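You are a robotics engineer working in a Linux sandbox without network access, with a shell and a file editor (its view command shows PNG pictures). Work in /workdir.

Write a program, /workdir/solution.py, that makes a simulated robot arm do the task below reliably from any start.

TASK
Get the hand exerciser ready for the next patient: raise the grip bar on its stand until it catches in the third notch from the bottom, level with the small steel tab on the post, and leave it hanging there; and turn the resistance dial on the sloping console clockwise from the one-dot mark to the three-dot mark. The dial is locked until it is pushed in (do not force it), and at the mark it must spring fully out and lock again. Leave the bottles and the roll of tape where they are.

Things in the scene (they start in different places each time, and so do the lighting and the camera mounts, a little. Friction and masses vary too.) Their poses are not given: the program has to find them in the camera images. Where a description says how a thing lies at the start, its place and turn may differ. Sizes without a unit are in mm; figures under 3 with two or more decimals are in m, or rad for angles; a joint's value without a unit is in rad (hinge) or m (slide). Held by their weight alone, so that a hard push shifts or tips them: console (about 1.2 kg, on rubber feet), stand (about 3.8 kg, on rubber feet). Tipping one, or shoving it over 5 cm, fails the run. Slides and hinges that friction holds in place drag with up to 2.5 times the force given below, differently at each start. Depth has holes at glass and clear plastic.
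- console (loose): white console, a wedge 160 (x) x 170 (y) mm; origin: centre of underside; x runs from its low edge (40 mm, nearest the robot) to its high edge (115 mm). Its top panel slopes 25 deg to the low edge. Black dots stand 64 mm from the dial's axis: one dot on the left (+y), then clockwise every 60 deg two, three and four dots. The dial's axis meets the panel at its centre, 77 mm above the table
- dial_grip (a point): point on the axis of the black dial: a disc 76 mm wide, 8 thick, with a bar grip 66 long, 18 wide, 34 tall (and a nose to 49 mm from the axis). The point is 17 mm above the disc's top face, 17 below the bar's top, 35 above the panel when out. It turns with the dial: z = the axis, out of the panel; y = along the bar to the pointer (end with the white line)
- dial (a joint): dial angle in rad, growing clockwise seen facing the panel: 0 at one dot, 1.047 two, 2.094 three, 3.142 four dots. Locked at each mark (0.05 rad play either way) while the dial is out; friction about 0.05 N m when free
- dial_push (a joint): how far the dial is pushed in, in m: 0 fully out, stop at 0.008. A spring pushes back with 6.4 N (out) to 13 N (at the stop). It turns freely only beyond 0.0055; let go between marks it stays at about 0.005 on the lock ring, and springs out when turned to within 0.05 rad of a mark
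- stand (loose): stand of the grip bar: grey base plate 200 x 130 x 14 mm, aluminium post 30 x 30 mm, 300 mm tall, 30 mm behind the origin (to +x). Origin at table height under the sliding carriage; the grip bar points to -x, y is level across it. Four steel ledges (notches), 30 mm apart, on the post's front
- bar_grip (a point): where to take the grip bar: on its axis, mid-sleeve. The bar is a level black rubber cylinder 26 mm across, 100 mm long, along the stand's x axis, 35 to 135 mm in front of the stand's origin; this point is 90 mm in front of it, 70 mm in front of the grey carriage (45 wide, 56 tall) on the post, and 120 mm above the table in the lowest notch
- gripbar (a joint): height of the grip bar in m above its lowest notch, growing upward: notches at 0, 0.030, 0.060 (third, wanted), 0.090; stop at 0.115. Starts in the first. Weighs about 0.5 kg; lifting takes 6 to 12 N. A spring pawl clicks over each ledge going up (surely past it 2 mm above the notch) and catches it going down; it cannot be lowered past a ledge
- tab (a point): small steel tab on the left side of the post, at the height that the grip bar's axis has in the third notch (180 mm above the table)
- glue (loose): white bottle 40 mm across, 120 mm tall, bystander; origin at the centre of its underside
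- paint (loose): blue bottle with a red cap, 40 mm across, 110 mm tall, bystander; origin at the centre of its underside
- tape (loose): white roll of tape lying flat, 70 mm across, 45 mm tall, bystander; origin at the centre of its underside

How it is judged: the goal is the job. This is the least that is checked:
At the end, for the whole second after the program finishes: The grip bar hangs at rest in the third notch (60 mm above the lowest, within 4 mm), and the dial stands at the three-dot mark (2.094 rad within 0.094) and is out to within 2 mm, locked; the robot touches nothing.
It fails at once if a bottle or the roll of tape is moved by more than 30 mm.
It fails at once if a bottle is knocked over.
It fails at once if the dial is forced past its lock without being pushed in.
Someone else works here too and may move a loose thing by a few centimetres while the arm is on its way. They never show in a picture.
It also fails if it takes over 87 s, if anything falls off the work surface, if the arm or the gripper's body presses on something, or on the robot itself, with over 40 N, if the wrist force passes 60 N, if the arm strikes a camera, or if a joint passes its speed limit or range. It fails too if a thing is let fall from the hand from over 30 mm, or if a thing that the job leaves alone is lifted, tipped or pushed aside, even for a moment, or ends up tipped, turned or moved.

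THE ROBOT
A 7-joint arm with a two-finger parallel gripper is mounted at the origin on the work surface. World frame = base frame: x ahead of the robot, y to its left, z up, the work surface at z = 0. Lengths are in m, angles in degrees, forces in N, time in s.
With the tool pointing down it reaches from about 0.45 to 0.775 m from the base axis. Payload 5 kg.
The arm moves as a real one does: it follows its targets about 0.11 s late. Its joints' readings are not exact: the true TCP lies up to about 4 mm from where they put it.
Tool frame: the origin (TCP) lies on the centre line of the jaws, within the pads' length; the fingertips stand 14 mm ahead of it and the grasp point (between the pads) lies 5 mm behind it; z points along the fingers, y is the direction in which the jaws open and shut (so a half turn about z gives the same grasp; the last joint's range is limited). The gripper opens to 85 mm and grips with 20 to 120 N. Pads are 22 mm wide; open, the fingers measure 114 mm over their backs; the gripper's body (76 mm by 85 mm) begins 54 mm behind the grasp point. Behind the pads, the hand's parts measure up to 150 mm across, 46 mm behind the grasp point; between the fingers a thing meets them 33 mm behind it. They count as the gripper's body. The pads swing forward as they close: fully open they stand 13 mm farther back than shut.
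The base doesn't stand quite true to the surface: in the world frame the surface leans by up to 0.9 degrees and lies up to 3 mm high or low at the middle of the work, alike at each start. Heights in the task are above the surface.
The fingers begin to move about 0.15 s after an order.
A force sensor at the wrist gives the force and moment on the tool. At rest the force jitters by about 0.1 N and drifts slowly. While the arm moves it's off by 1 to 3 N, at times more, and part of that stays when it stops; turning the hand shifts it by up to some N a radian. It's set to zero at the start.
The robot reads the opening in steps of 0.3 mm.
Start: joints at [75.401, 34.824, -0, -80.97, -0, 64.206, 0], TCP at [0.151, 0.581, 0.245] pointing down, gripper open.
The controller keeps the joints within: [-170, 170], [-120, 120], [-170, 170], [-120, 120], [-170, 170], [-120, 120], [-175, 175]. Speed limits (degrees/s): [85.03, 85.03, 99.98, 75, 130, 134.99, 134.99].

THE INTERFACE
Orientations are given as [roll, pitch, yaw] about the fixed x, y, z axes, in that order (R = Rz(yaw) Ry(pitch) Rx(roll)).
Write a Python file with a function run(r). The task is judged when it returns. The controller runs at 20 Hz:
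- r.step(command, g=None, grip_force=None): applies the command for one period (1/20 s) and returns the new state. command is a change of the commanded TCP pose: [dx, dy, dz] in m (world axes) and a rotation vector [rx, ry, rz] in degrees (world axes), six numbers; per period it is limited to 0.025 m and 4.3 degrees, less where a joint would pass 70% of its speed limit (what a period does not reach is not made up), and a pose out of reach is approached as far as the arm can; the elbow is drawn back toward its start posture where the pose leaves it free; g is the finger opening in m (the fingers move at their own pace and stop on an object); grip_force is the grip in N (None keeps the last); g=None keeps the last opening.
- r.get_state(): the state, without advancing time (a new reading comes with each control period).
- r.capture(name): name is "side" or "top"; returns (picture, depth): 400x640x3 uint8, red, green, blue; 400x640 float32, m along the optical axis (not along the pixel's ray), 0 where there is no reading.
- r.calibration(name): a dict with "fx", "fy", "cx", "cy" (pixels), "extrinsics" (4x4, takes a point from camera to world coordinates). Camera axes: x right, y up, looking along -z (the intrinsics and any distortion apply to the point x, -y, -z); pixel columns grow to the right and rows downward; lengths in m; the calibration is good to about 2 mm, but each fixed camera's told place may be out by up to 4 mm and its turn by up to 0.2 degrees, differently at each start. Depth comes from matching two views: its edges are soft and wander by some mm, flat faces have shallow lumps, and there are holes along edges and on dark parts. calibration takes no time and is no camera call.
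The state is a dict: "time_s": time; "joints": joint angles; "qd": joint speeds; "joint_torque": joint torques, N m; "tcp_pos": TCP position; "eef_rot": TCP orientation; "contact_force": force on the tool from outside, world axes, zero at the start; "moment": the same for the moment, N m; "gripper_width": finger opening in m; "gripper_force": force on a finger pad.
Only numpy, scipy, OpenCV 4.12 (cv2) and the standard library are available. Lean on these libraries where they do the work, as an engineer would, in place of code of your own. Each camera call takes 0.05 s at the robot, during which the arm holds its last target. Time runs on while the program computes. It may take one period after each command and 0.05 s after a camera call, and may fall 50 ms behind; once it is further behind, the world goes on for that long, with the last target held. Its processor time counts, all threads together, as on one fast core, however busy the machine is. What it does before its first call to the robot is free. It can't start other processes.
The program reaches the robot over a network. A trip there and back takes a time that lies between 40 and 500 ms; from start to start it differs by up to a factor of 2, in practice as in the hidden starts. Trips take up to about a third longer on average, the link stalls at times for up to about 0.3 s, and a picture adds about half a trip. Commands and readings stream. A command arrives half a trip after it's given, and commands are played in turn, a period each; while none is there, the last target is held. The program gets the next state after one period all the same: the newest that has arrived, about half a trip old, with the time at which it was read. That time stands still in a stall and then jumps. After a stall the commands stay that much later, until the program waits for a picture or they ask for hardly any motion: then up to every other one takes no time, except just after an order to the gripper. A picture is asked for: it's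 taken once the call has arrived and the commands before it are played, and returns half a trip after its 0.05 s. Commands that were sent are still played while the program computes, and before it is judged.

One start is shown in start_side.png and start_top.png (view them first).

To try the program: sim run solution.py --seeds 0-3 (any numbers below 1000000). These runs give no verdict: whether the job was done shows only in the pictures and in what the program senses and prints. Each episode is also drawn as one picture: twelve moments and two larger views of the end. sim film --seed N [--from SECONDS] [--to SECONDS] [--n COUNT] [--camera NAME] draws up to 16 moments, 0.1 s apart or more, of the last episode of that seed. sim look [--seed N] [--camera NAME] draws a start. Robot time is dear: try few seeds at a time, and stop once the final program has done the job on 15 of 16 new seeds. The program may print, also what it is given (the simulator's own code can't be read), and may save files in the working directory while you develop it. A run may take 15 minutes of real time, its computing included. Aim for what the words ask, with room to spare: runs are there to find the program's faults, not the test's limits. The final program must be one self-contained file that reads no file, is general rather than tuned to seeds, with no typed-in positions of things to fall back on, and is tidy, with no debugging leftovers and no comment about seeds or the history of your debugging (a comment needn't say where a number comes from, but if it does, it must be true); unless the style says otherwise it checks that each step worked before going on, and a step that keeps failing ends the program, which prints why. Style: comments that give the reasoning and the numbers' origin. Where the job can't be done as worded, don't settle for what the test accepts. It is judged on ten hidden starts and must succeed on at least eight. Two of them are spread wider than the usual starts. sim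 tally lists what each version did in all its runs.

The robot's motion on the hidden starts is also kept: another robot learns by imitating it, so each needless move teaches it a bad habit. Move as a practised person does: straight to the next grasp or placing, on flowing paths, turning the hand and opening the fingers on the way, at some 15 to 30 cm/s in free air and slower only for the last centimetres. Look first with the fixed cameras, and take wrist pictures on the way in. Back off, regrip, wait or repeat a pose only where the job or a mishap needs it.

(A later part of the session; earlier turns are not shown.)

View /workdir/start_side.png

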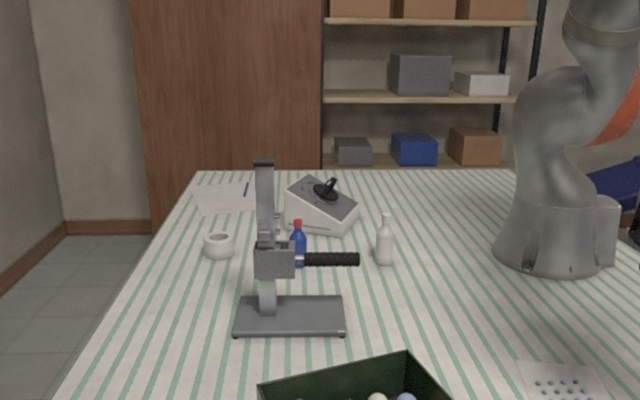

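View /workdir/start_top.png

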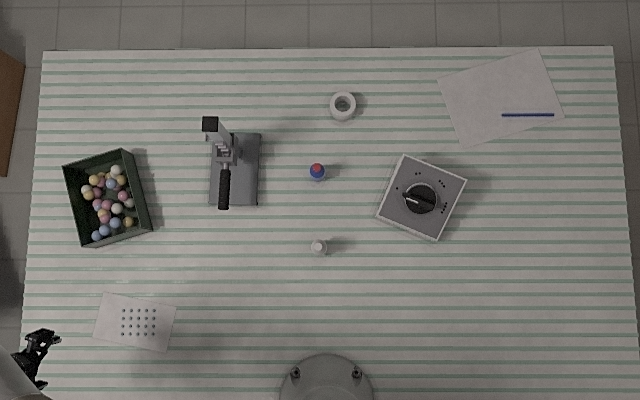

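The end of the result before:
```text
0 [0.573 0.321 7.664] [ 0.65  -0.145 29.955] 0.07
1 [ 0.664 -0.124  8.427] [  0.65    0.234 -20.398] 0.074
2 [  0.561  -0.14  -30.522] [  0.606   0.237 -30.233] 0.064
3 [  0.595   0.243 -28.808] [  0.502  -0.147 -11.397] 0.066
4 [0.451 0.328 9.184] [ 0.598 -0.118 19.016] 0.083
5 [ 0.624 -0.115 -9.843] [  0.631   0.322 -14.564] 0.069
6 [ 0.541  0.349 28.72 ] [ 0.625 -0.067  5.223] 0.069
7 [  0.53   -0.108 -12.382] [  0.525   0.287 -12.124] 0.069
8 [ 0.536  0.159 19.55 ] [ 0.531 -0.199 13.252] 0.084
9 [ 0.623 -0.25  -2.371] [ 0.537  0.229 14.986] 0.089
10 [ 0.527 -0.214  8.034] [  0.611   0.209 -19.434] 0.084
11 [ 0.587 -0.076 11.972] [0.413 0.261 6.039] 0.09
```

```bash
cd /workdir; sim run exp1.py --seeds 0
```

```text
seed 0: stopped at 20.27 s: the force at the wrist passed 60 N (20.27 s)
  peaks (forces smoothed over 0.04 s; joint_speed as a share of its limit): {'wrist_N': 60.1, 'joint_speed': 0.39}
  printed:
    [ 0.66430975 -0.1234225   0.14350324] [ 0.65025734  0.23368363 -0.35431229] 0.2417
       relook stand 3125 [ 0.  -0.6  0.4] 4.0167
       resync [-0.06 -0.09 -0.02] 0.01
    close 5.32 cmd [-0. -0. -0.] meas [0.01 0.05 0.01] F [-0.1 -0.   0.1] M [-0.08  0.07  0.02] w 56.0 gf 0.0
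    close 5.37 cmd [-0. -0. -0.] meas [-0.01  0.03  0.02] F [ 0.1 -0.   0. ] M [-0.08  0.07  0.02] w 56.0 gf 0.0
    close 5.41 cmd [-0. -0. -0.] meas [-0.02 -0.    0.05] F [-0.  -0.1  0.1] M [-0.09  0.07  0.02] w 56.0 gf 0.0
    close 5.47 cmd [-0. -0. -0.] meas [-0.02  0.02  0.05] F [-0.  -0.1  0. ] M [-0.08  0.06  0.02] w 56.0 gf 0.0
    close 5.51 cmd [-0. -0. -0.] meas [-0.    0.02  0.04] F [ 0.  -0.   0.2] M [-0.09  0.07  0.02] w 52.5 gf 0.0
    close 5.57 cmd [-0. -0. -0.] meas [ 0.02  0.04 -0.  ] F [-0.   0.   0.1] M [-0.08  0.06  0.03] w 49.1 gf 0.0
    close 5.62 cmd [-0. -0. -0.] meas [ 0.04  0.05 -0.01] F [-0.  -0.1 -0.1] M [-0.08  0.07  0.03] w 47.9 gf 0.0
    close 5.67 cmd [-0. -0. -0.] meas [-0.02  0.02  0.03] F [ 0. -0. -0.] M [-0.08  0.07  0.02] w 47.1 gf 0.0
    close 5.72 cmd [-0. -0. -0.] meas [ 0.01  0.07 -0.01] F [ 0.  -0.1  0.2] M [-0.09  0.06  0.02] w 45.9 gf 0.0
    close 5.77 cmd [-0. -0. -0.] meas [-0.03  0.02  0.04] F [ 0.  -0.   0.2] M [-0.08  0.07  0.02] w 45.1 gf 0.0
    close 5.82 cmd [-0. -0. -0.] meas [-0.01  0.05  0.01] F [ 0.1 -0.1  0.1] M [-0.09  0.07  0.02] w 44.2 gf 0.0
    close 5.87 cmd [-0. -0. -0.] meas [0.01 0.01 0.02] F [-0.  -0.1 -0. ] M [-0.08  0.06  0.02] w 43.0 gf 0.0
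    close 5.92 cmd [-0. -0. -0.] meas [-0.03  0.06  0.02] F [ 0.1 -0.1  0.1] M [-0.08  0.07  0.02] w 42.2 gf 0.0
    close 5.97 cmd [-0. -0. -0.] meas [0.   0.   0.01] F [-0.   0.   0.1] M [-0.08  0.06  0.02] w 41.0 gf 0.0
    close 6.01 cmd [-0. -0. -0.] meas [-0.01  0.02  0.04] F [-0.  -0.1  0.1] M [-0.09  0.06  0.02] w 40.2 gf 0.0
    close 6.07 cmd [-0. -0. -0.] meas [0.01 0.01 0.02] F [ 0.  -0.1 -0. ] M [-0.08  0.06  0.02] w 39.0 gf 0.0
    close 6.12 cmd [-0. -0. -0.] meas [ 0.04  0.07 -0.01] F [-0.  -0.1  0.1] M [-0.09  0.06  0.02] w 38.2 gf 0.0
    close 6.17 cmd [-0. -0. -0.] meas [-0.03  0.08  0.  ] F [-0.1 -0.1 -0. ] M [-0.08  0.06  0.02] w 37.0 gf 0.0
    close 6.22 cmd [-0. -0. -0.] meas [-0.03  0.02  0.05] F [-0.1 -0.   0.1] M [-0.08  0.07  0.03] w 36.2 gf 0.0
    close 6.27 cmd [-0. -0. -0.] meas [0.01 0.04 0.  ] F [-0.   0.1  0.1] M [-0.08  0.07  0.02] w 35.0 gf 0.0
    close 6.32 cmd [-0. -0. -0.] meas [-0.02  0.01  0.04] F [0.  0.  0.2] M [-0.09  0.07  0.02] w 34.2 gf 0.0
    close 6.36 cmd [-0. -0. -0.] meas [0.01 0.02 0.02] F [ 0.  -0.   0.1] M [-0.08  0.07  0.02] w 33.3 gf 0.0
    close 6.42 cmd [-0. -0. -0.] meas [0.02 0.02 0.01] F [ 0.  -0.1  0.2] M [-0.08  0.06  0.02] w 32.1 gf 0.0
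    close 6.47 cmd [-0. -0. -0.] meas [ 0.01 -0.01  0.03] F [-0.  -0.1  0.1] M [-0.08  0.07  0.02] w 31.0 gf 0.0
    close 6.51 cmd [-0. -0. -0.] meas [ 0.01  0.03 -0.01] F [-0.1 -0.   0.1] M [-0.08  0.06  0.02] w 30.1 gf 0.0
    close 6.57 cmd [-0. -0. -0.] meas [-0.    0.17 -0.02] F [-0.8  4.2 -0.9] M [-0.85 -0.05  0.04] w 29.3 gf 1.8
    close 6.62 cmd [-0. -0. -0.] meas [ 0.01  0.5  -0.08] F [-0.8  7.4 -1.3] M [-1.57 -0.11  0.05] w 28.1 gf 3.6
    close 6.67 cmd [-0. -0. -0.] meas [ 0.01  0.78 -0.13] F [-0.8 11.2 -1.5] M [-2.3  -0.15  0.05] w 27.3 gf 5.4
    close 6.72 cmd [-0. -0. -0.] meas [ 0.02  1.   -0.15] F [-0.9 10.8 -2.1] M [-2.34 -0.15  0.05] w 26.1 gf 5.5
    close 6.77 cmd [-0. -0. -0.] meas [ 0.03  1.04 -0.19] F [-1.2 10.3 -4. ] M [-2.3  -0.24  0.12] w 25.3 gf 16.3
    close 6.81 cmd [-0. -0. -0.] meas [ 0.04  0.98 -0.19] F [-1.6 11.1 -4.5] M [-2.36 -0.28  0.14] w 25.0 gf 29.5
    close 6.87 cmd [-0. -0. -0.] meas [ 0.05  1.05 -0.26] F [-1.6 10.9 -4.1] M [-2.36 -0.25  0.14] w 25.0 gf 29.5
    close 6.91 cmd [-0. -0. -0.] meas [ 0.06  1.   -0.25] F [-1.6 10.9 -4. ] M [-2.37 -0.26  0.14] w 25.0 gf 29.5
    close 6.97 cmd [-0. -0. -0.] meas [ 0.03  1.04 -0.25] F [-1.6 11.  -4. ] M [-2.37 -0.25  0.13] w 25.0 gf 29.5
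    close 7.02 cmd [-0. -0. -0.] meas [ 0.02  0.99 -0.25] F [-1.5 10.9 -4. ] M [-2.37 -0.25  0.13] w 25.0 gf 29.5
    close 7.07 cmd [-0. -0. -0.] meas [ 0.06  1.01 -0.26] F [-1.5 10.9 -4. ] M [-2.37 -0.25  0.13] w 25.0 gf 29.5
    close 7.12 cmd [-0. -0. -0.] meas [-0.    1.   -0.22] F [-1.5 11.  -3.9] M [-2.37 -0.25  0.13] w 25.0 gf 29.5
    close 7.17 cmd [-0. -0. -0.] meas [ 0.03  1.   -0.22] F [-1.5 10.9 -4. ] M [-2.38 -0.24  0.13] w 25.0 gf 29.5
    lift 7.21 cmd [0. 0. 0.] meas [ 0.02  1.06 -0.25] F [-1.6 11.  -3.9] M [-2.38 -0.24  0.13] w 25.0 gf 29.5
    lift 7.32 cmd [ 0. -0. -4.] meas [ 0.03  0.99 -0.23] F [-1.4 11.  -3.6] M [-2.38 -0.22  0.13] w 25.0 gf 29.5
    lift 7.41 cmd [ 0. -0. -8.] meas [-0.09  0.8  -1.42] F [1.9 8.  8.6] M [-1.86  0.47  0.2 ] w 25.0 gf 30.0
    lift 7.52 cmd [  0.  -0. -12.] meas [-0.06  0.7  -5.31] F [1.7 8.4 8.1] M [-1.85  0.36  0.21] w 25.0 gf 30.0
    lift 7.62 cmd [  0.  -0. -16.] meas [-0.09  0.68 -9.27] F [1.3 8.3 8.2] M [-1.83  0.33  0.21] w 25.0 gf 30.0
    lift 7.72 cmd [ -0.  -0. -20.] meas [ -0.07   0.65 -13.26] F [1.3 7.9 8.2] M [-1.8   0.31  0.21] w 25.0 gf 30.0
    lift 7.82 cmd [ -0.  -0. -24.] meas [ -0.14   0.71 -17.22] F [1.4 7.6 8.2] M [-1.77  0.29  0.21] w 25.0 gf 30.0
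    lift 7.92 cmd [ -0.   0. -28.] meas [ -0.15   0.49 -21.12] F [ 2.3  5.6 12.8] M [-1.46  0.52  0.25] w 25.0 gf 30.2
    lift 8.02 cmd [ -0.   0. -32.] meas [ -0.17   0.44 -25.05] F [ 2.3  6.3 14.5] M [-1.37  0.56  0.26] w 25.0 gf 30.3
    lift 8.12 cmd [ -0.   0. -36.] meas [ -0.18   0.43 -29.16] F [0.7 5.5 9.1] M [-1.3   0.23  0.26] w 25.0 gf 30.8
    lift 8.22 cmd [ -0.   0. -40.] meas [ -0.17   0.43 -33.2 ] F [0.1 5.2 7.8] M [-1.26  0.13  0.26] w 25.0 gf 30.9
    lift 8.32 cmd [  0.   0. -44.] meas [ -0.23   0.41 -37.15] F [0.1 5.5 7.9] M [-1.23  0.12  0.26] w 25.0 gf 30.9
    lift 8.41 cmd [  0.   0. -48.] meas [ -0.19   0.38 -40.82] F [0.1 5.3 7.8] M [-1.2   0.1   0.26] w 25.0 gf 30.9
    lift 8.52 cmd [  0.   0. -52.] meas [ -0.16   0.37 -45.18] F [-0.1  4.6  8.1] M [-1.18  0.08  0.26] w 25.0 gf 30.9
    lift 8.62 cmd [  0.   0. -56.] meas [ -0.22   0.36 -49.09] F [ 1.1  5.5 13. ] M [-1.16  0.3   0.27] w 25.0 gf 30.4
    lift 8.71 cmd [ -0.  -0. -60.] meas [ -0.19   0.32 -52.68] F [ 1.6  5.5 13.3] M [-1.18  0.41  0.26] w 25.0 gf 30.3
    lift 8.82 cmd [ -0.  -0. -64.] meas [ -0.25   0.33 -57.04] F [ 0.4  4.6 10. ] M [-1.12  0.13  0.26] w 25.0 gf 30.8
    lift 8.91 cmd [ -0.  -0. -68.] meas [ -0.25   0.36 -60.77] F [-1.9  4.7  7.8] M [-1.07  0.07  0.26] w 25.0 gf 30.9
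    lift 9.02 cmd [ -0.   0. -70.] meas [ -0.24   0.31 -65.14] F [-0.5  4.5  7.7] M [-1.04 -0.01  0.26] w 25.0 gf 30.9
    lift 9.12 cmd [  0.     0.   -69.04] meas [ -0.2    0.34 -68.71] F [-1.5  4.2  6.7] M [-0.95 -0.19  0.26] w 25.0 gf 30.9
    lift 9.22 cmd [ -0.    -0.   -68.09] meas [ -0.24   0.35 -69.22] F [-1.7  4.2  3.9] M [-0.94 -0.26  0.26] w 25.0 gf 31.2
    lift 9.32 cmd [ -0.    -0.   -67.13] meas [ -0.23   0.38 -68.5 ] F [-1.2  4.1  4.3] M [-0.97 -0.19  0.26] w 25.0 gf 31.2
    lift 9.42 cmd [  0.     0.   -66.17] meas [ -0.22   0.35 -67.57] F [-1.1  4.1  4. ] M [-0.98 -0.17  0.26] w 25.0 gf 31.2
    lift 9.45 cmd [ -0.     0.   -65.22] meas [ -0.21   0.33 -67.26] F [-1.1  4.1  4. ] M [-0.98 -0.17  0.26] w 25.0 gf 31.2
    lift 9.62 cmd [ -0.    -0.   -64.26] meas [ -0.18   0.36 -65.75] F [-0.8  4.3  4. ] M [-1.   -0.16  0.26] w 25.0 gf 31.2
    lift 9.72 cmd [  0.    0.  -63.3] meas [ -0.21   0.36 -64.87] F [-1.3  4.3  4.2] M [-1.   -0.17  0.26] w 25.0 gf 31.2
    lift 9.77 cmd [ -0.     0.   -62.83] meas [ -0.2    0.35 -64.41] F [-1.2  4.2  4.1] M [-1.   -0.16  0.26] w 25.0 gf 31.2
    lift 9.81 cmd [ -0.    -0.   -62.35] meas [ -0.19   0.37 -64.  ] F [-1.2  4.4  4.1] M [-1.   -0.16  0.26] w 25.0 gf 31.2
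    lift 9.87 cmd [ -0.    -0.   -61.87] meas [ -0.21   0.34 -63.44] F [-1.1  4.3  4.2] M [-1.01 -0.15  0.25] w 25.0 gf 31.2
    lift 9.92 cmd [  0.    -0.   -61.39] meas [ -0.23   0.35 -62.94] F [-1.1  4.2  4.2] M [-1.01 -0.16  0.25] w 25.0 gf 31.2
    lift 9.97 cmd [  0.     0.   -60.91] meas [ -0.18   0.36 -62.49] F [-1.4  4.2  4.3] M [-1.01 -0.15  0.25] w 25.0 gf 31.2
    lift 10.02 cmd [ -0.     0.   -60.43] meas [ -0.21   0.37 -62.04] F [-1.2  4.2  4.2] M [-1.02 -0.15  0.25] w 25.0 gf 31.2
    lift 10.06 cmd [ -0.    -0.   -59.96] meas [ -0.18   0.38 -61.62] F [-0.9  4.1  4. ] M [-1.01 -0.15  0.25] w 25.0 gf 31.2
    lift 10.12 cmd [ -0.     0.   -59.48] meas [ -0.19   0.35 -61.07] F [-0.8  4.4  4.2] M [-1.02 -0.14  0.25] w 25.0 gf 31.2
    lift 10.17 cmd [ -0.  -0. -59.] meas [ -0.19   0.35 -60.59] F [-1.1  4.1  4.1] M [-1.02 -0.14  0.25] w 25.0 gf 31.2
    lift 10.22 cmd [ -0.  -0. -59.] meas [ -0.2    0.42 -60.16] F [-3.4  3.8 -4.8] M [-0.93 -0.58  0.25] w 25.0 gf 32.0
    lift 10.27 cmd [ -0.  -0. -59.] meas [ -0.18   0.38 -59.88] F [ -6.    3.  -13.2] M [-0.73 -1.13  0.26] w 25.0 gf 32.8
    lift 10.32 cmd [ -0.  -0. -59.] meas [ -0.13   0.41 -59.76] F [ -7.9   2.5 -19.8] M [-0.59 -1.53  0.25] w 25.0 gf 33.4
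    lift 10.37 cmd [ -0.  -0. -59.] meas [ -0.13   0.41 -59.67] F [ -8.8   2.1 -21.8] M [-0.53 -1.71  0.26] w 25.0 gf 33.6
    lift 10.42 cmd [ -0.  -0. -59.] meas [ -0.13   0.46 -59.68] F [ -9.    2.  -22.3] M [-0.51 -1.76  0.25] w 25.0 gf 33.6
    lift 10.47 cmd [ -0.  -0. -59.] meas [ -0.16   0.47 -59.65] F [ -8.9   1.9 -22.4] M [-0.5  -1.77  0.26] w 25.0 gf 33.6
       relook console 11877 [-0.3 -0.4  0. ] 13.3667
       resync [-0.03 -0.05 -0.06] 0.01
    close 14.67 cmd [0. 0. 0.] meas [-0.06  0.04  0.02] F [-0.  0. -0.] M [ 0.45 -0.    0.01] w 47.9 gf 0.0
    close 14.71 cmd [0. 0. 0.] meas [-0.04 -0.01  0.03] F [0.  0.  0.1] M [ 0.45  0.   -0.  ] w 47.9 gf 0.0
    close 14.77 cmd [0. 0. 0.] meas [-0.04  0.02  0.02] F [0.1 0.  0. ] M [ 0.44 -0.    0.  ] w 47.9 gf 0.0
    close 14.82 cmd [0. 0. 0.] meas [-0.02  0.01 -0.01] F [ 0.  -0.   0.1] M [ 0.44  0.01 -0.  ] w 47.9 gf 0.0
    close 14.87 cmd [0. 0. 0.] meas [-0.01  0.   -0.  ] F [ 0.1 -0.1  0.1] M [ 0.45 -0.    0.  ] w 44.5 gf 0.0
    close 14.92 cmd [0. 0. 0.] meas [-0.07 -0.    0.05] F [-0.   0.   0.1] M [ 0.45  0.01 -0.  ] w 41.0 gf 0.0
    close 14.97 cmd [0. 0. 0.] meas [-0.04  0.01  0.01] F [-0.  0.  0.] M [ 0.44 -0.    0.01] w 40.2 gf 0.0
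    close 15.02 cmd [0. 0. 0.] meas [-0.04 -0.    0.03] F [-0.  -0.1  0. ] M [ 0.45 -0.   -0.  ] w 39.0 gf 0.0
    close 15.07 cmd [0. 0. 0.] meas [ 0.03  0.03 -0.04] F [ 0.1 -0.1  0.1] M [ 0.45  0.   -0.  ] w 38.2 gf 0.0
    close 15.12 cmd [0. 0. 0.] meas [-0.06  0.03  0.03] F [ 0.  -0.   0.1] M [ 0.45 -0.    0.  ] w 37.0 gf 0.0
    close 15.17 cmd [0. 0. 0.] meas [-0.04  0.02  0.02] F [ 0.  -0.1 -0. ] M [ 0.45 -0.   -0.  ] w 36.2 gf 0.0
    close 15.22 cmd [0. 0. 0.] meas [-0.02  0.04 -0.01] F [ 0.  -0.   0.1] M [ 0.44 -0.   -0.  ] w 35.0 gf 0.0
    close 15.27 cmd [0. 0. 0.] meas [-0.03  0.04 -0.  ] F [-0.   0.   0.1] M [ 0.45 -0.    0.01] w 34.2 gf 0.0
    close 15.32 cmd [0. 0. 0.] meas [-0.01  0.01  0.02] F [-0.   0.1  0.1] M [0.45 0.   0.  ] w 33.0 gf 0.0
    close 15.37 cmd [0. 0. 0.] meas [-0.02 -0.    0.03] F [ 0.1 -0.1  0.1] M [ 0.45 -0.01 -0.  ] w 32.1 gf 0.0
    close 15.42 cmd [0. 0. 0.] meas [-0.01  0.01 -0.  ] F [-0.1 -0.2 -0. ] M [ 0.45 -0.    0.  ] w 31.0 gf 0.0
    close 15.47 cmd [0. 0. 0.] meas [-0.02 -0.02  0.04] F [-0.   0.   0.1] M [ 0.45 -0.01  0.  ] w 30.1 gf 0.0
    close 15.52 cmd [0. 0. 0.] meas [-0.06  0.04  0.02] F [-0.1 -0.   0. ] M [ 0.45 -0.   -0.  ] w 29.0 gf 0.0
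    close 15.56 cmd [0. 0. 0.] meas [-0.03  0.02 -0.  ] F [-0.1 -0.   0. ] M [ 0.45 -0.   -0.  ] w 28.1 gf 0.0
    close 15.62 cmd [0. 0. 0.] meas [ 0.01 -0.01  0.01] F [-0.   0.1  0. ] M [0.45 0.   0.  ] w 27.0 gf 0.0
    close 15.66 cmd [0. 0. 0.] meas [-0.01  0.01 -0.  ] F [ 0.  -0.   0.2] M [ 0.45 -0.   -0.  ] w 26.1 gf 0.0
    close 15.72 cmd [0. 0. 0.] meas [ 0.   -0.05  0.01] F [0. 0. 0.] M [ 0.45 -0.    0.  ] w 25.0 gf 0.0
    close 15.77 cmd [0. 0. 0.] meas [ 0.02 -0.03  0.02] F [-0.1  0.1 -0.1] M [0.45 0.   0.  ] w 24.1 gf 0.0
    close 15.82 cmd [0. 0. 0.] meas [-0.06  0.02  0.02] F [-0.1  1.9 -0.7] M [ 0.04 -0.02  0.02] w 23.2 gf 1.0
    close 15.86 cmd [0. 0. 0.] meas [-0.03  0.25 -0.02] F [-0.4  6.  -1.2] M [-0.76 -0.1   0.06] w 22.1 gf 2.8
    close 15.92 cmd [0. 0. 0.] meas [ 0.06  0.58 -0.11] F [0.7 7.4 0. ] M [-1.08  0.09  0.05] w 21.2 gf 3.6
    close 15.97 cmd [0. 0. 0.] meas [ 0.12  0.76 -0.15] F [ 0.2  8.7 -3. ] M [-1.4  -0.02  0.04] w 20.1 gf 4.3
    close 16.02 cmd [0. 0. 0.] meas [ 0.2   1.   -0.28] F [-0.3 10.6 -5.3] M [-1.83 -0.09  0.03] w 19.2 gf 5.2
    close 16.07 cmd [0. 0. 0.] meas [ 0.11  1.17 -0.29] F [-0.3 11.  -5.5] M [-1.93 -0.09  0.02] w 18.4 gf 5.5
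    close 16.11 cmd [0. 0. 0.] meas [ 0.12  1.21 -0.33] F [-0.6 11.3 -5.7] M [-2.04 -0.13  0.03] w 17.5 gf 25.9
    close 16.17 cmd [0. 0. 0.] meas [ 0.15  1.18 -0.36] F [-0.3 11.9 -5.6] M [-2.16 -0.12  0.03] w 17.5 gf 40.4
    close 16.22 cmd [0. 0. 0.] meas [ 0.14  1.23 -0.35] F [-0.3 11.8 -5.6] M [-2.15 -0.12  0.03] w 17.5 gf 40.4
    close 16.27 cmd [0. 0. 0.] meas [ 0.09  1.23 -0.32] F [-0.5 11.9 -5.6] M [-2.16 -0.13  0.04] w 17.5 gf 40.4
    close 16.32 cmd [0. 0. 0.] meas [ 0.16  1.19 -0.33] F [-0.3 11.8 -5.6] M [-2.15 -0.13  0.03] w 17.5 gf 40.4
    close 16.36 cmd [0. 0. 0.] meas [ 0.19  1.17 -0.34] F [-0.3 11.9 -5.7] M [-2.15 -0.14  0.04] w 17.5 gf 40.4
    close 16.40 cmd [0. 0. 0.] meas [ 0.17  1.22 -0.37] F [-0.4 11.8 -5.7] M [-2.15 -0.13  0.04] w 17.5 gf 40.4
    close 16.40 cmd [0. 0. 0.] meas [ 0.17  1.22 -0.37] F [-0.4 11.8 -5.7] M [-2.15 -0.13  0.04] w 17.5 gf 40.4
    close 16.52 cmd [0. 0. 0.] meas [ 0.17  1.22 -0.37] F [-0.4 11.8 -5.9] M [-2.16 -0.14  0.04] w 17.5 gf 40.4
    push 16.57 cmd [-0.   -0.    0.25] meas [ 0.15  1.2  -0.33] F [-0.3 11.9 -5.8] M [-2.16 -0.14  0.03] w 17.5 gf 40.4
    push 16.62 cmd [-0.  -0.   0.5] meas [ 0.17  1.16 -0.33] F [-0.4 11.9 -5.9] M [-2.16 -0.14  0.04] w 17.5 gf 40.4
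    push 16.67 cmd [-0.   -0.    0.75] meas [ 0.16  1.22 -0.33] F [-0.4 11.8 -5.9] M [-2.14 -0.15  0.03] w 17.5 gf 40.4
    push 16.72 cmd [-0. -0.  1.] meas [ 0.14  1.18 -0.25] F [-0.3 11.7 -6. ] M [-2.14 -0.16  0.04] w 17.5 gf 40.5
    push 16.77 cmd [0.   0.   1.25] meas [ 0.17  1.22 -0.06] F [-0.6 11.7 -6.1] M [-2.15 -0.17  0.04] w 17.5 gf 40.5
    push 16.82 cmd [0.  0.  1.5] meas [0.13 1.23 0.18] F [-0.4 11.9 -6.2] M [-2.16 -0.17  0.03] w 17.5 gf 40.5
    push 16.87 cmd [-0.    0.    1.75] meas [0.13 1.18 0.43] F [-0.5 11.9 -6.3] M [-2.15 -0.18  0.04] w 17.5 gf 40.5
    push 16.92 cmd [0. 0. 2.] meas [0.15 1.2  0.67] F [-0.6 11.9 -6.5] M [-2.16 -0.19  0.04] w 17.5 gf 40.6
    push 16.97 cmd [-0.   -0.    2.25] meas [0.17 1.24 0.87] F [-0.9 11.8 -6.7] M [-2.15 -0.2   0.04] w 17.5 gf 40.6
    push 17.02 cmd [-0.  -0.   2.5] meas [0.13 1.27 1.12] F [-0.7 11.9 -6.9] M [-2.15 -0.21  0.03] w 17.5 gf 40.6
    push 17.07 cmd [-0.   -0.    2.75] meas [0.12 1.26 1.4 ] F [-1.  12.  -7.2] M [-2.14 -0.22  0.04] w 17.5 gf 40.6
    push 17.12 cmd [-0. -0.  3.] meas [0.14 1.25 1.65] F [-0.7 12.  -7.6] M [-2.15 -0.23  0.04] w 17.5 gf 40.7
    push 17.17 cmd [0.   0.   3.25] meas [0.17 1.24 1.89] F [-0.9 11.9 -7.8] M [-2.14 -0.24  0.03] w 17.5 gf 40.7
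    push 17.22 cmd [0.  0.  3.5] meas [0.17 1.2  2.14] F [-0.9 11.8 -7.6] M [-2.13 -0.24  0.04] w 17.5 gf 40.7
    push 17.27 cmd [0.   0.   3.75] meas [0.14 1.26 2.37] F [-1.  11.8 -8. ] M [-2.14 -0.26  0.03] w 17.5 gf 40.8
    push 17.32 cmd [-0.  0.  4.] meas [0.16 1.21 2.64] F [-1.  11.8 -8.1] M [-2.13 -0.27  0.04] w 17.5 gf 40.8
    push 17.37 cmd [-0.   -0.    4.25] meas [0.16 1.29 2.83] F [-1.1 11.8 -8.3] M [-2.13 -0.28  0.04] w 17.5 gf 40.8
    push 17.42 cmd [-0.  -0.   4.5] meas [0.18 1.21 3.13] F [-1.2 11.6 -8.3] M [-2.13 -0.3   0.04] w 17.5 gf 40.8
    push 17.47 cmd [-0.   -0.    4.75] meas [0.14 1.24 3.38] F [-1.3 11.9 -8.6] M [-2.13 -0.3   0.04] w 17.5 gf 40.9
    push 17.52 cmd [-0. -0.  5.] meas [0.16 1.26 3.62] F [-1.1 11.7 -8.7] M [-2.12 -0.32  0.04] w 17.5 gf 40.9
    push 17.57 cmd [0.   0.   5.25] meas [0.14 1.23 3.89] F [-1.1 11.5 -8.8] M [-2.11 -0.32  0.04] w 17.5 gf 40.9
    push 17.62 cmd [0.  0.  5.5] meas [0.15 1.29 4.09] F [-1.2 11.7 -9.1] M [-2.11 -0.34  0.04] w 17.5 gf 41.0
    push 17.66 cmd [-0.    0.    5.75] meas [0.13 1.29 4.3 ] F [-1.3 11.5 -9.5] M [-2.11 -0.34  0.04] w 17.5 gf 41.0
    push 17.72 cmd [0. 0. 6.] meas [0.14 1.27 4.59] F [-1.4 11.3 -9.7] M [-2.11 -0.36  0.04] w 17.5 gf 41.0
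    push 17.77 cmd [-0.   -0.    6.25] meas [0.19 1.27 4.82] F [-1.6 11.5 -9.8] M [-2.11 -0.36  0.04] w 17.5 gf 41.1
    push 17.82 cmd [-0.  -0.   6.5] meas [0.18 1.25 5.08] F [ -1.6  11.6 -10.1] M [-2.1  -0.37  0.04] w 17.5 gf 41.1
    push 17.87 cmd [-0.   -0.    6.75] meas [0.13 1.31 5.34] F [ -1.4  11.6 -10.2] M [-2.1  -0.38  0.04] w 17.5 gf 41.1
    push 17.92 cmd [-0. -0.  7.] meas [0.12 1.3  5.59] F [ -1.4  11.6 -10.5] M [-2.1  -0.39  0.04] w 17.5 gf 41.1
    push 17.97 cmd [-0.   -0.    7.25] meas [0.22 1.27 5.75] F [ -1.5  11.6 -10.8] M [-2.1  -0.4   0.04] w 17.5 gf 41.2
    push 18.02 cmd [0.  0.  7.5] meas [0.15 1.29 6.1 ] F [ -1.7  11.3 -10.8] M [-2.09 -0.41  0.04] w 17.5 gf 41.2
    push 18.07 cmd [0.   0.   7.75] meas [0.18 1.28 6.29] F [ -1.5  11.6 -11.2] M [-2.09 -0.42  0.04] w 17.5 gf 41.2
    push 18.11 cmd [-0.  0.  8.] meas [0.14 1.3  6.51] F [ -1.7  11.6 -11.2] M [-2.1  -0.43  0.04] w 17.5 gf 41.3
    push 18.17 cmd [ 0.   -0.    8.25] meas [0.17 1.25 6.83] F [ -1.7  11.6 -11.4] M [-2.09 -0.44  0.04] w 17.5 gf 41.3
    push 18.22 cmd [-0.  -0.   8.5] meas [0.17 1.26 7.05] F [ -2.   11.6 -11.7] M [-2.08 -0.46  0.04] w 17.5 gf 41.3
    push 18.27 cmd [-0.   -0.    8.75] meas [0.18 1.29 7.28] F [ -1.9  11.5 -11.8] M [-2.09 -0.46  0.04] w 17.5 gf 41.3
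    push 18.32 cmd [-0. -0.  9.] meas [0.2  1.24 7.54] F [ -3.   11.1 -19.6] M [-1.95 -0.71  0.04] w 17.5 gf 42.5
    hold 18.37 cmd [-0. -0.  9.] meas [0.27 1.38 7.56] F [ -4.9  10.  -28. ] M [-1.71 -1.11  0.04] w 17.5 gf 43.6
    hold 18.38 cmd [-0. -0.  9.] meas [0.2  1.35 7.62] F [ -5.    9.8 -29.3] M [-1.67 -1.17  0.04] w 17.5 gf 43.8
    hold 18.38 cmd [-0. -0.  9.] meas [0.2  1.35 7.62] F [ -5.    9.8 -29.3] M [-1.67 -1.17  0.04] w 17.5 gf 43.8
    hold 18.52 cmd [-0. -0.  9.] meas [0.35 1.41 7.81] F [ -8.9   7.5 -45.9] M [-1.15 -2.01  0.03] w 17.5 gf 46.2
    hold 18.57 cmd [-0. -0.  9.] meas [0.36 1.43 7.81] F [ -9.    7.3 -46.5] M [-1.12 -2.05  0.03] w 17.5 gf 46.2
    hold 18.62 cmd [-0. -0.  9.] meas [0.3  1.43 7.82] F [ -9.2   7.2 -46.6] M [-1.1  -2.06  0.03] w 17.5 gf 46.3
    turn 18.67 cmd [-0. -0.  9.] meas [0.34 1.39 7.83] F [ -9.2   7.2 -46.6] M [-1.09 -2.07  0.04] w 17.5 gf 46.3
    turn 18.76 cmd [-0. -0.  9.] meas [0.35 1.44 7.81] F [ -9.1   7.3 -46.6] M [-1.11 -2.06  0.04] w 17.5 gf 46.3
    turn 18.87 cmd [-0. -0.  9.] meas [0.41 1.44 7.81] F [ -8.8   7.6 -46.6] M [-1.2  -2.02 -0.  ] w 17.5 gf 46.2
    turn 18.97 cmd [-0. -0.  9.] meas [0.49 1.39 7.84] F [ -8.3   8.2 -46.5] M [-1.38 -1.93 -0.11] w 17.5 gf 46.2
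    turn 19.07 cmd [-0. -0.  9.] meas [0.62 1.41 7.81] F [ -7.9   9.6 -46.4] M [-1.75 -1.79 -0.11] w 17.5 gf 46.2
    turn 19.17 cmd [-0. -0.  9.] meas [0.73 1.54 7.79] F [ -6.8  12.2 -46.3] M [-2.25 -1.59 -0.13] w 17.5 gf 46.1
    turn 19.27 cmd [-0. -0.  9.] meas [0.82 1.63 7.82] F [ -5.8  14.  -45.8] M [-2.83 -1.34 -0.13] w 17.5 gf 46.1
    turn 19.37 cmd [-0. -0.  9.] meas [1.03 1.75 7.77] F [ -4.2  16.7 -44.8] M [-3.39 -1.06 -0.15] w 17.5 gf 46.0
    turn 19.47 cmd [-0. -0.  9.] meas [1.19 1.84 7.77] F [ -2.9  18.8 -45.3] M [-3.9  -0.74 -0.14] w 17.5 gf 46.0
    turn 19.57 cmd [-0. -0.  9.] meas [1.38 1.93 7.73] F [ -0.7  21.4 -45. ] M [-4.39 -0.38 -0.15] w 17.5 gf 46.0
    turn 19.67 cmd [-0. -0.  9.] meas [1.53 2.04 7.75] F [  1.1  22.6 -45. ] M [-4.85 -0.02 -0.16] w 17.5 gf 46.0
    turn 19.77 cmd [-0. -0.  9.] meas [1.75 2.03 7.72] F [  2.9  25.2 -45.9] M [-5.29  0.38 -0.17] w 17.5 gf 46.1
    turn 19.86 cmd [-0. -0.  9.] meas [1.91 2.16 7.71] F [  4.4  26.5 -45.8] M [-5.65  0.8  -0.17] w 17.5 gf 46.2
    turn 19.97 cmd [-0. -0.  9.] meas [2.07 2.22 7.72] F [  6.9  28.7 -47. ] M [-6.06  1.25 -0.17] w 17.5 gf 46.3
    turn 20.07 cmd [-0. -0.  9.] meas [2.31 2.21 7.7 ] F [  9.3  29.4 -46.8] M [-6.4   1.72 -0.18] w 17.5 gf 46.4
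    turn 20.17 cmd [-0. -0.  9.] meas [2.57 2.22 7.65] F [ 11.6  31.2 -48.4] M [-6.71  2.2  -0.18] w 17.5 gf 46.6
seed 0 drawn, picture: /workdir/pics/film_14_0.png
1 run
```

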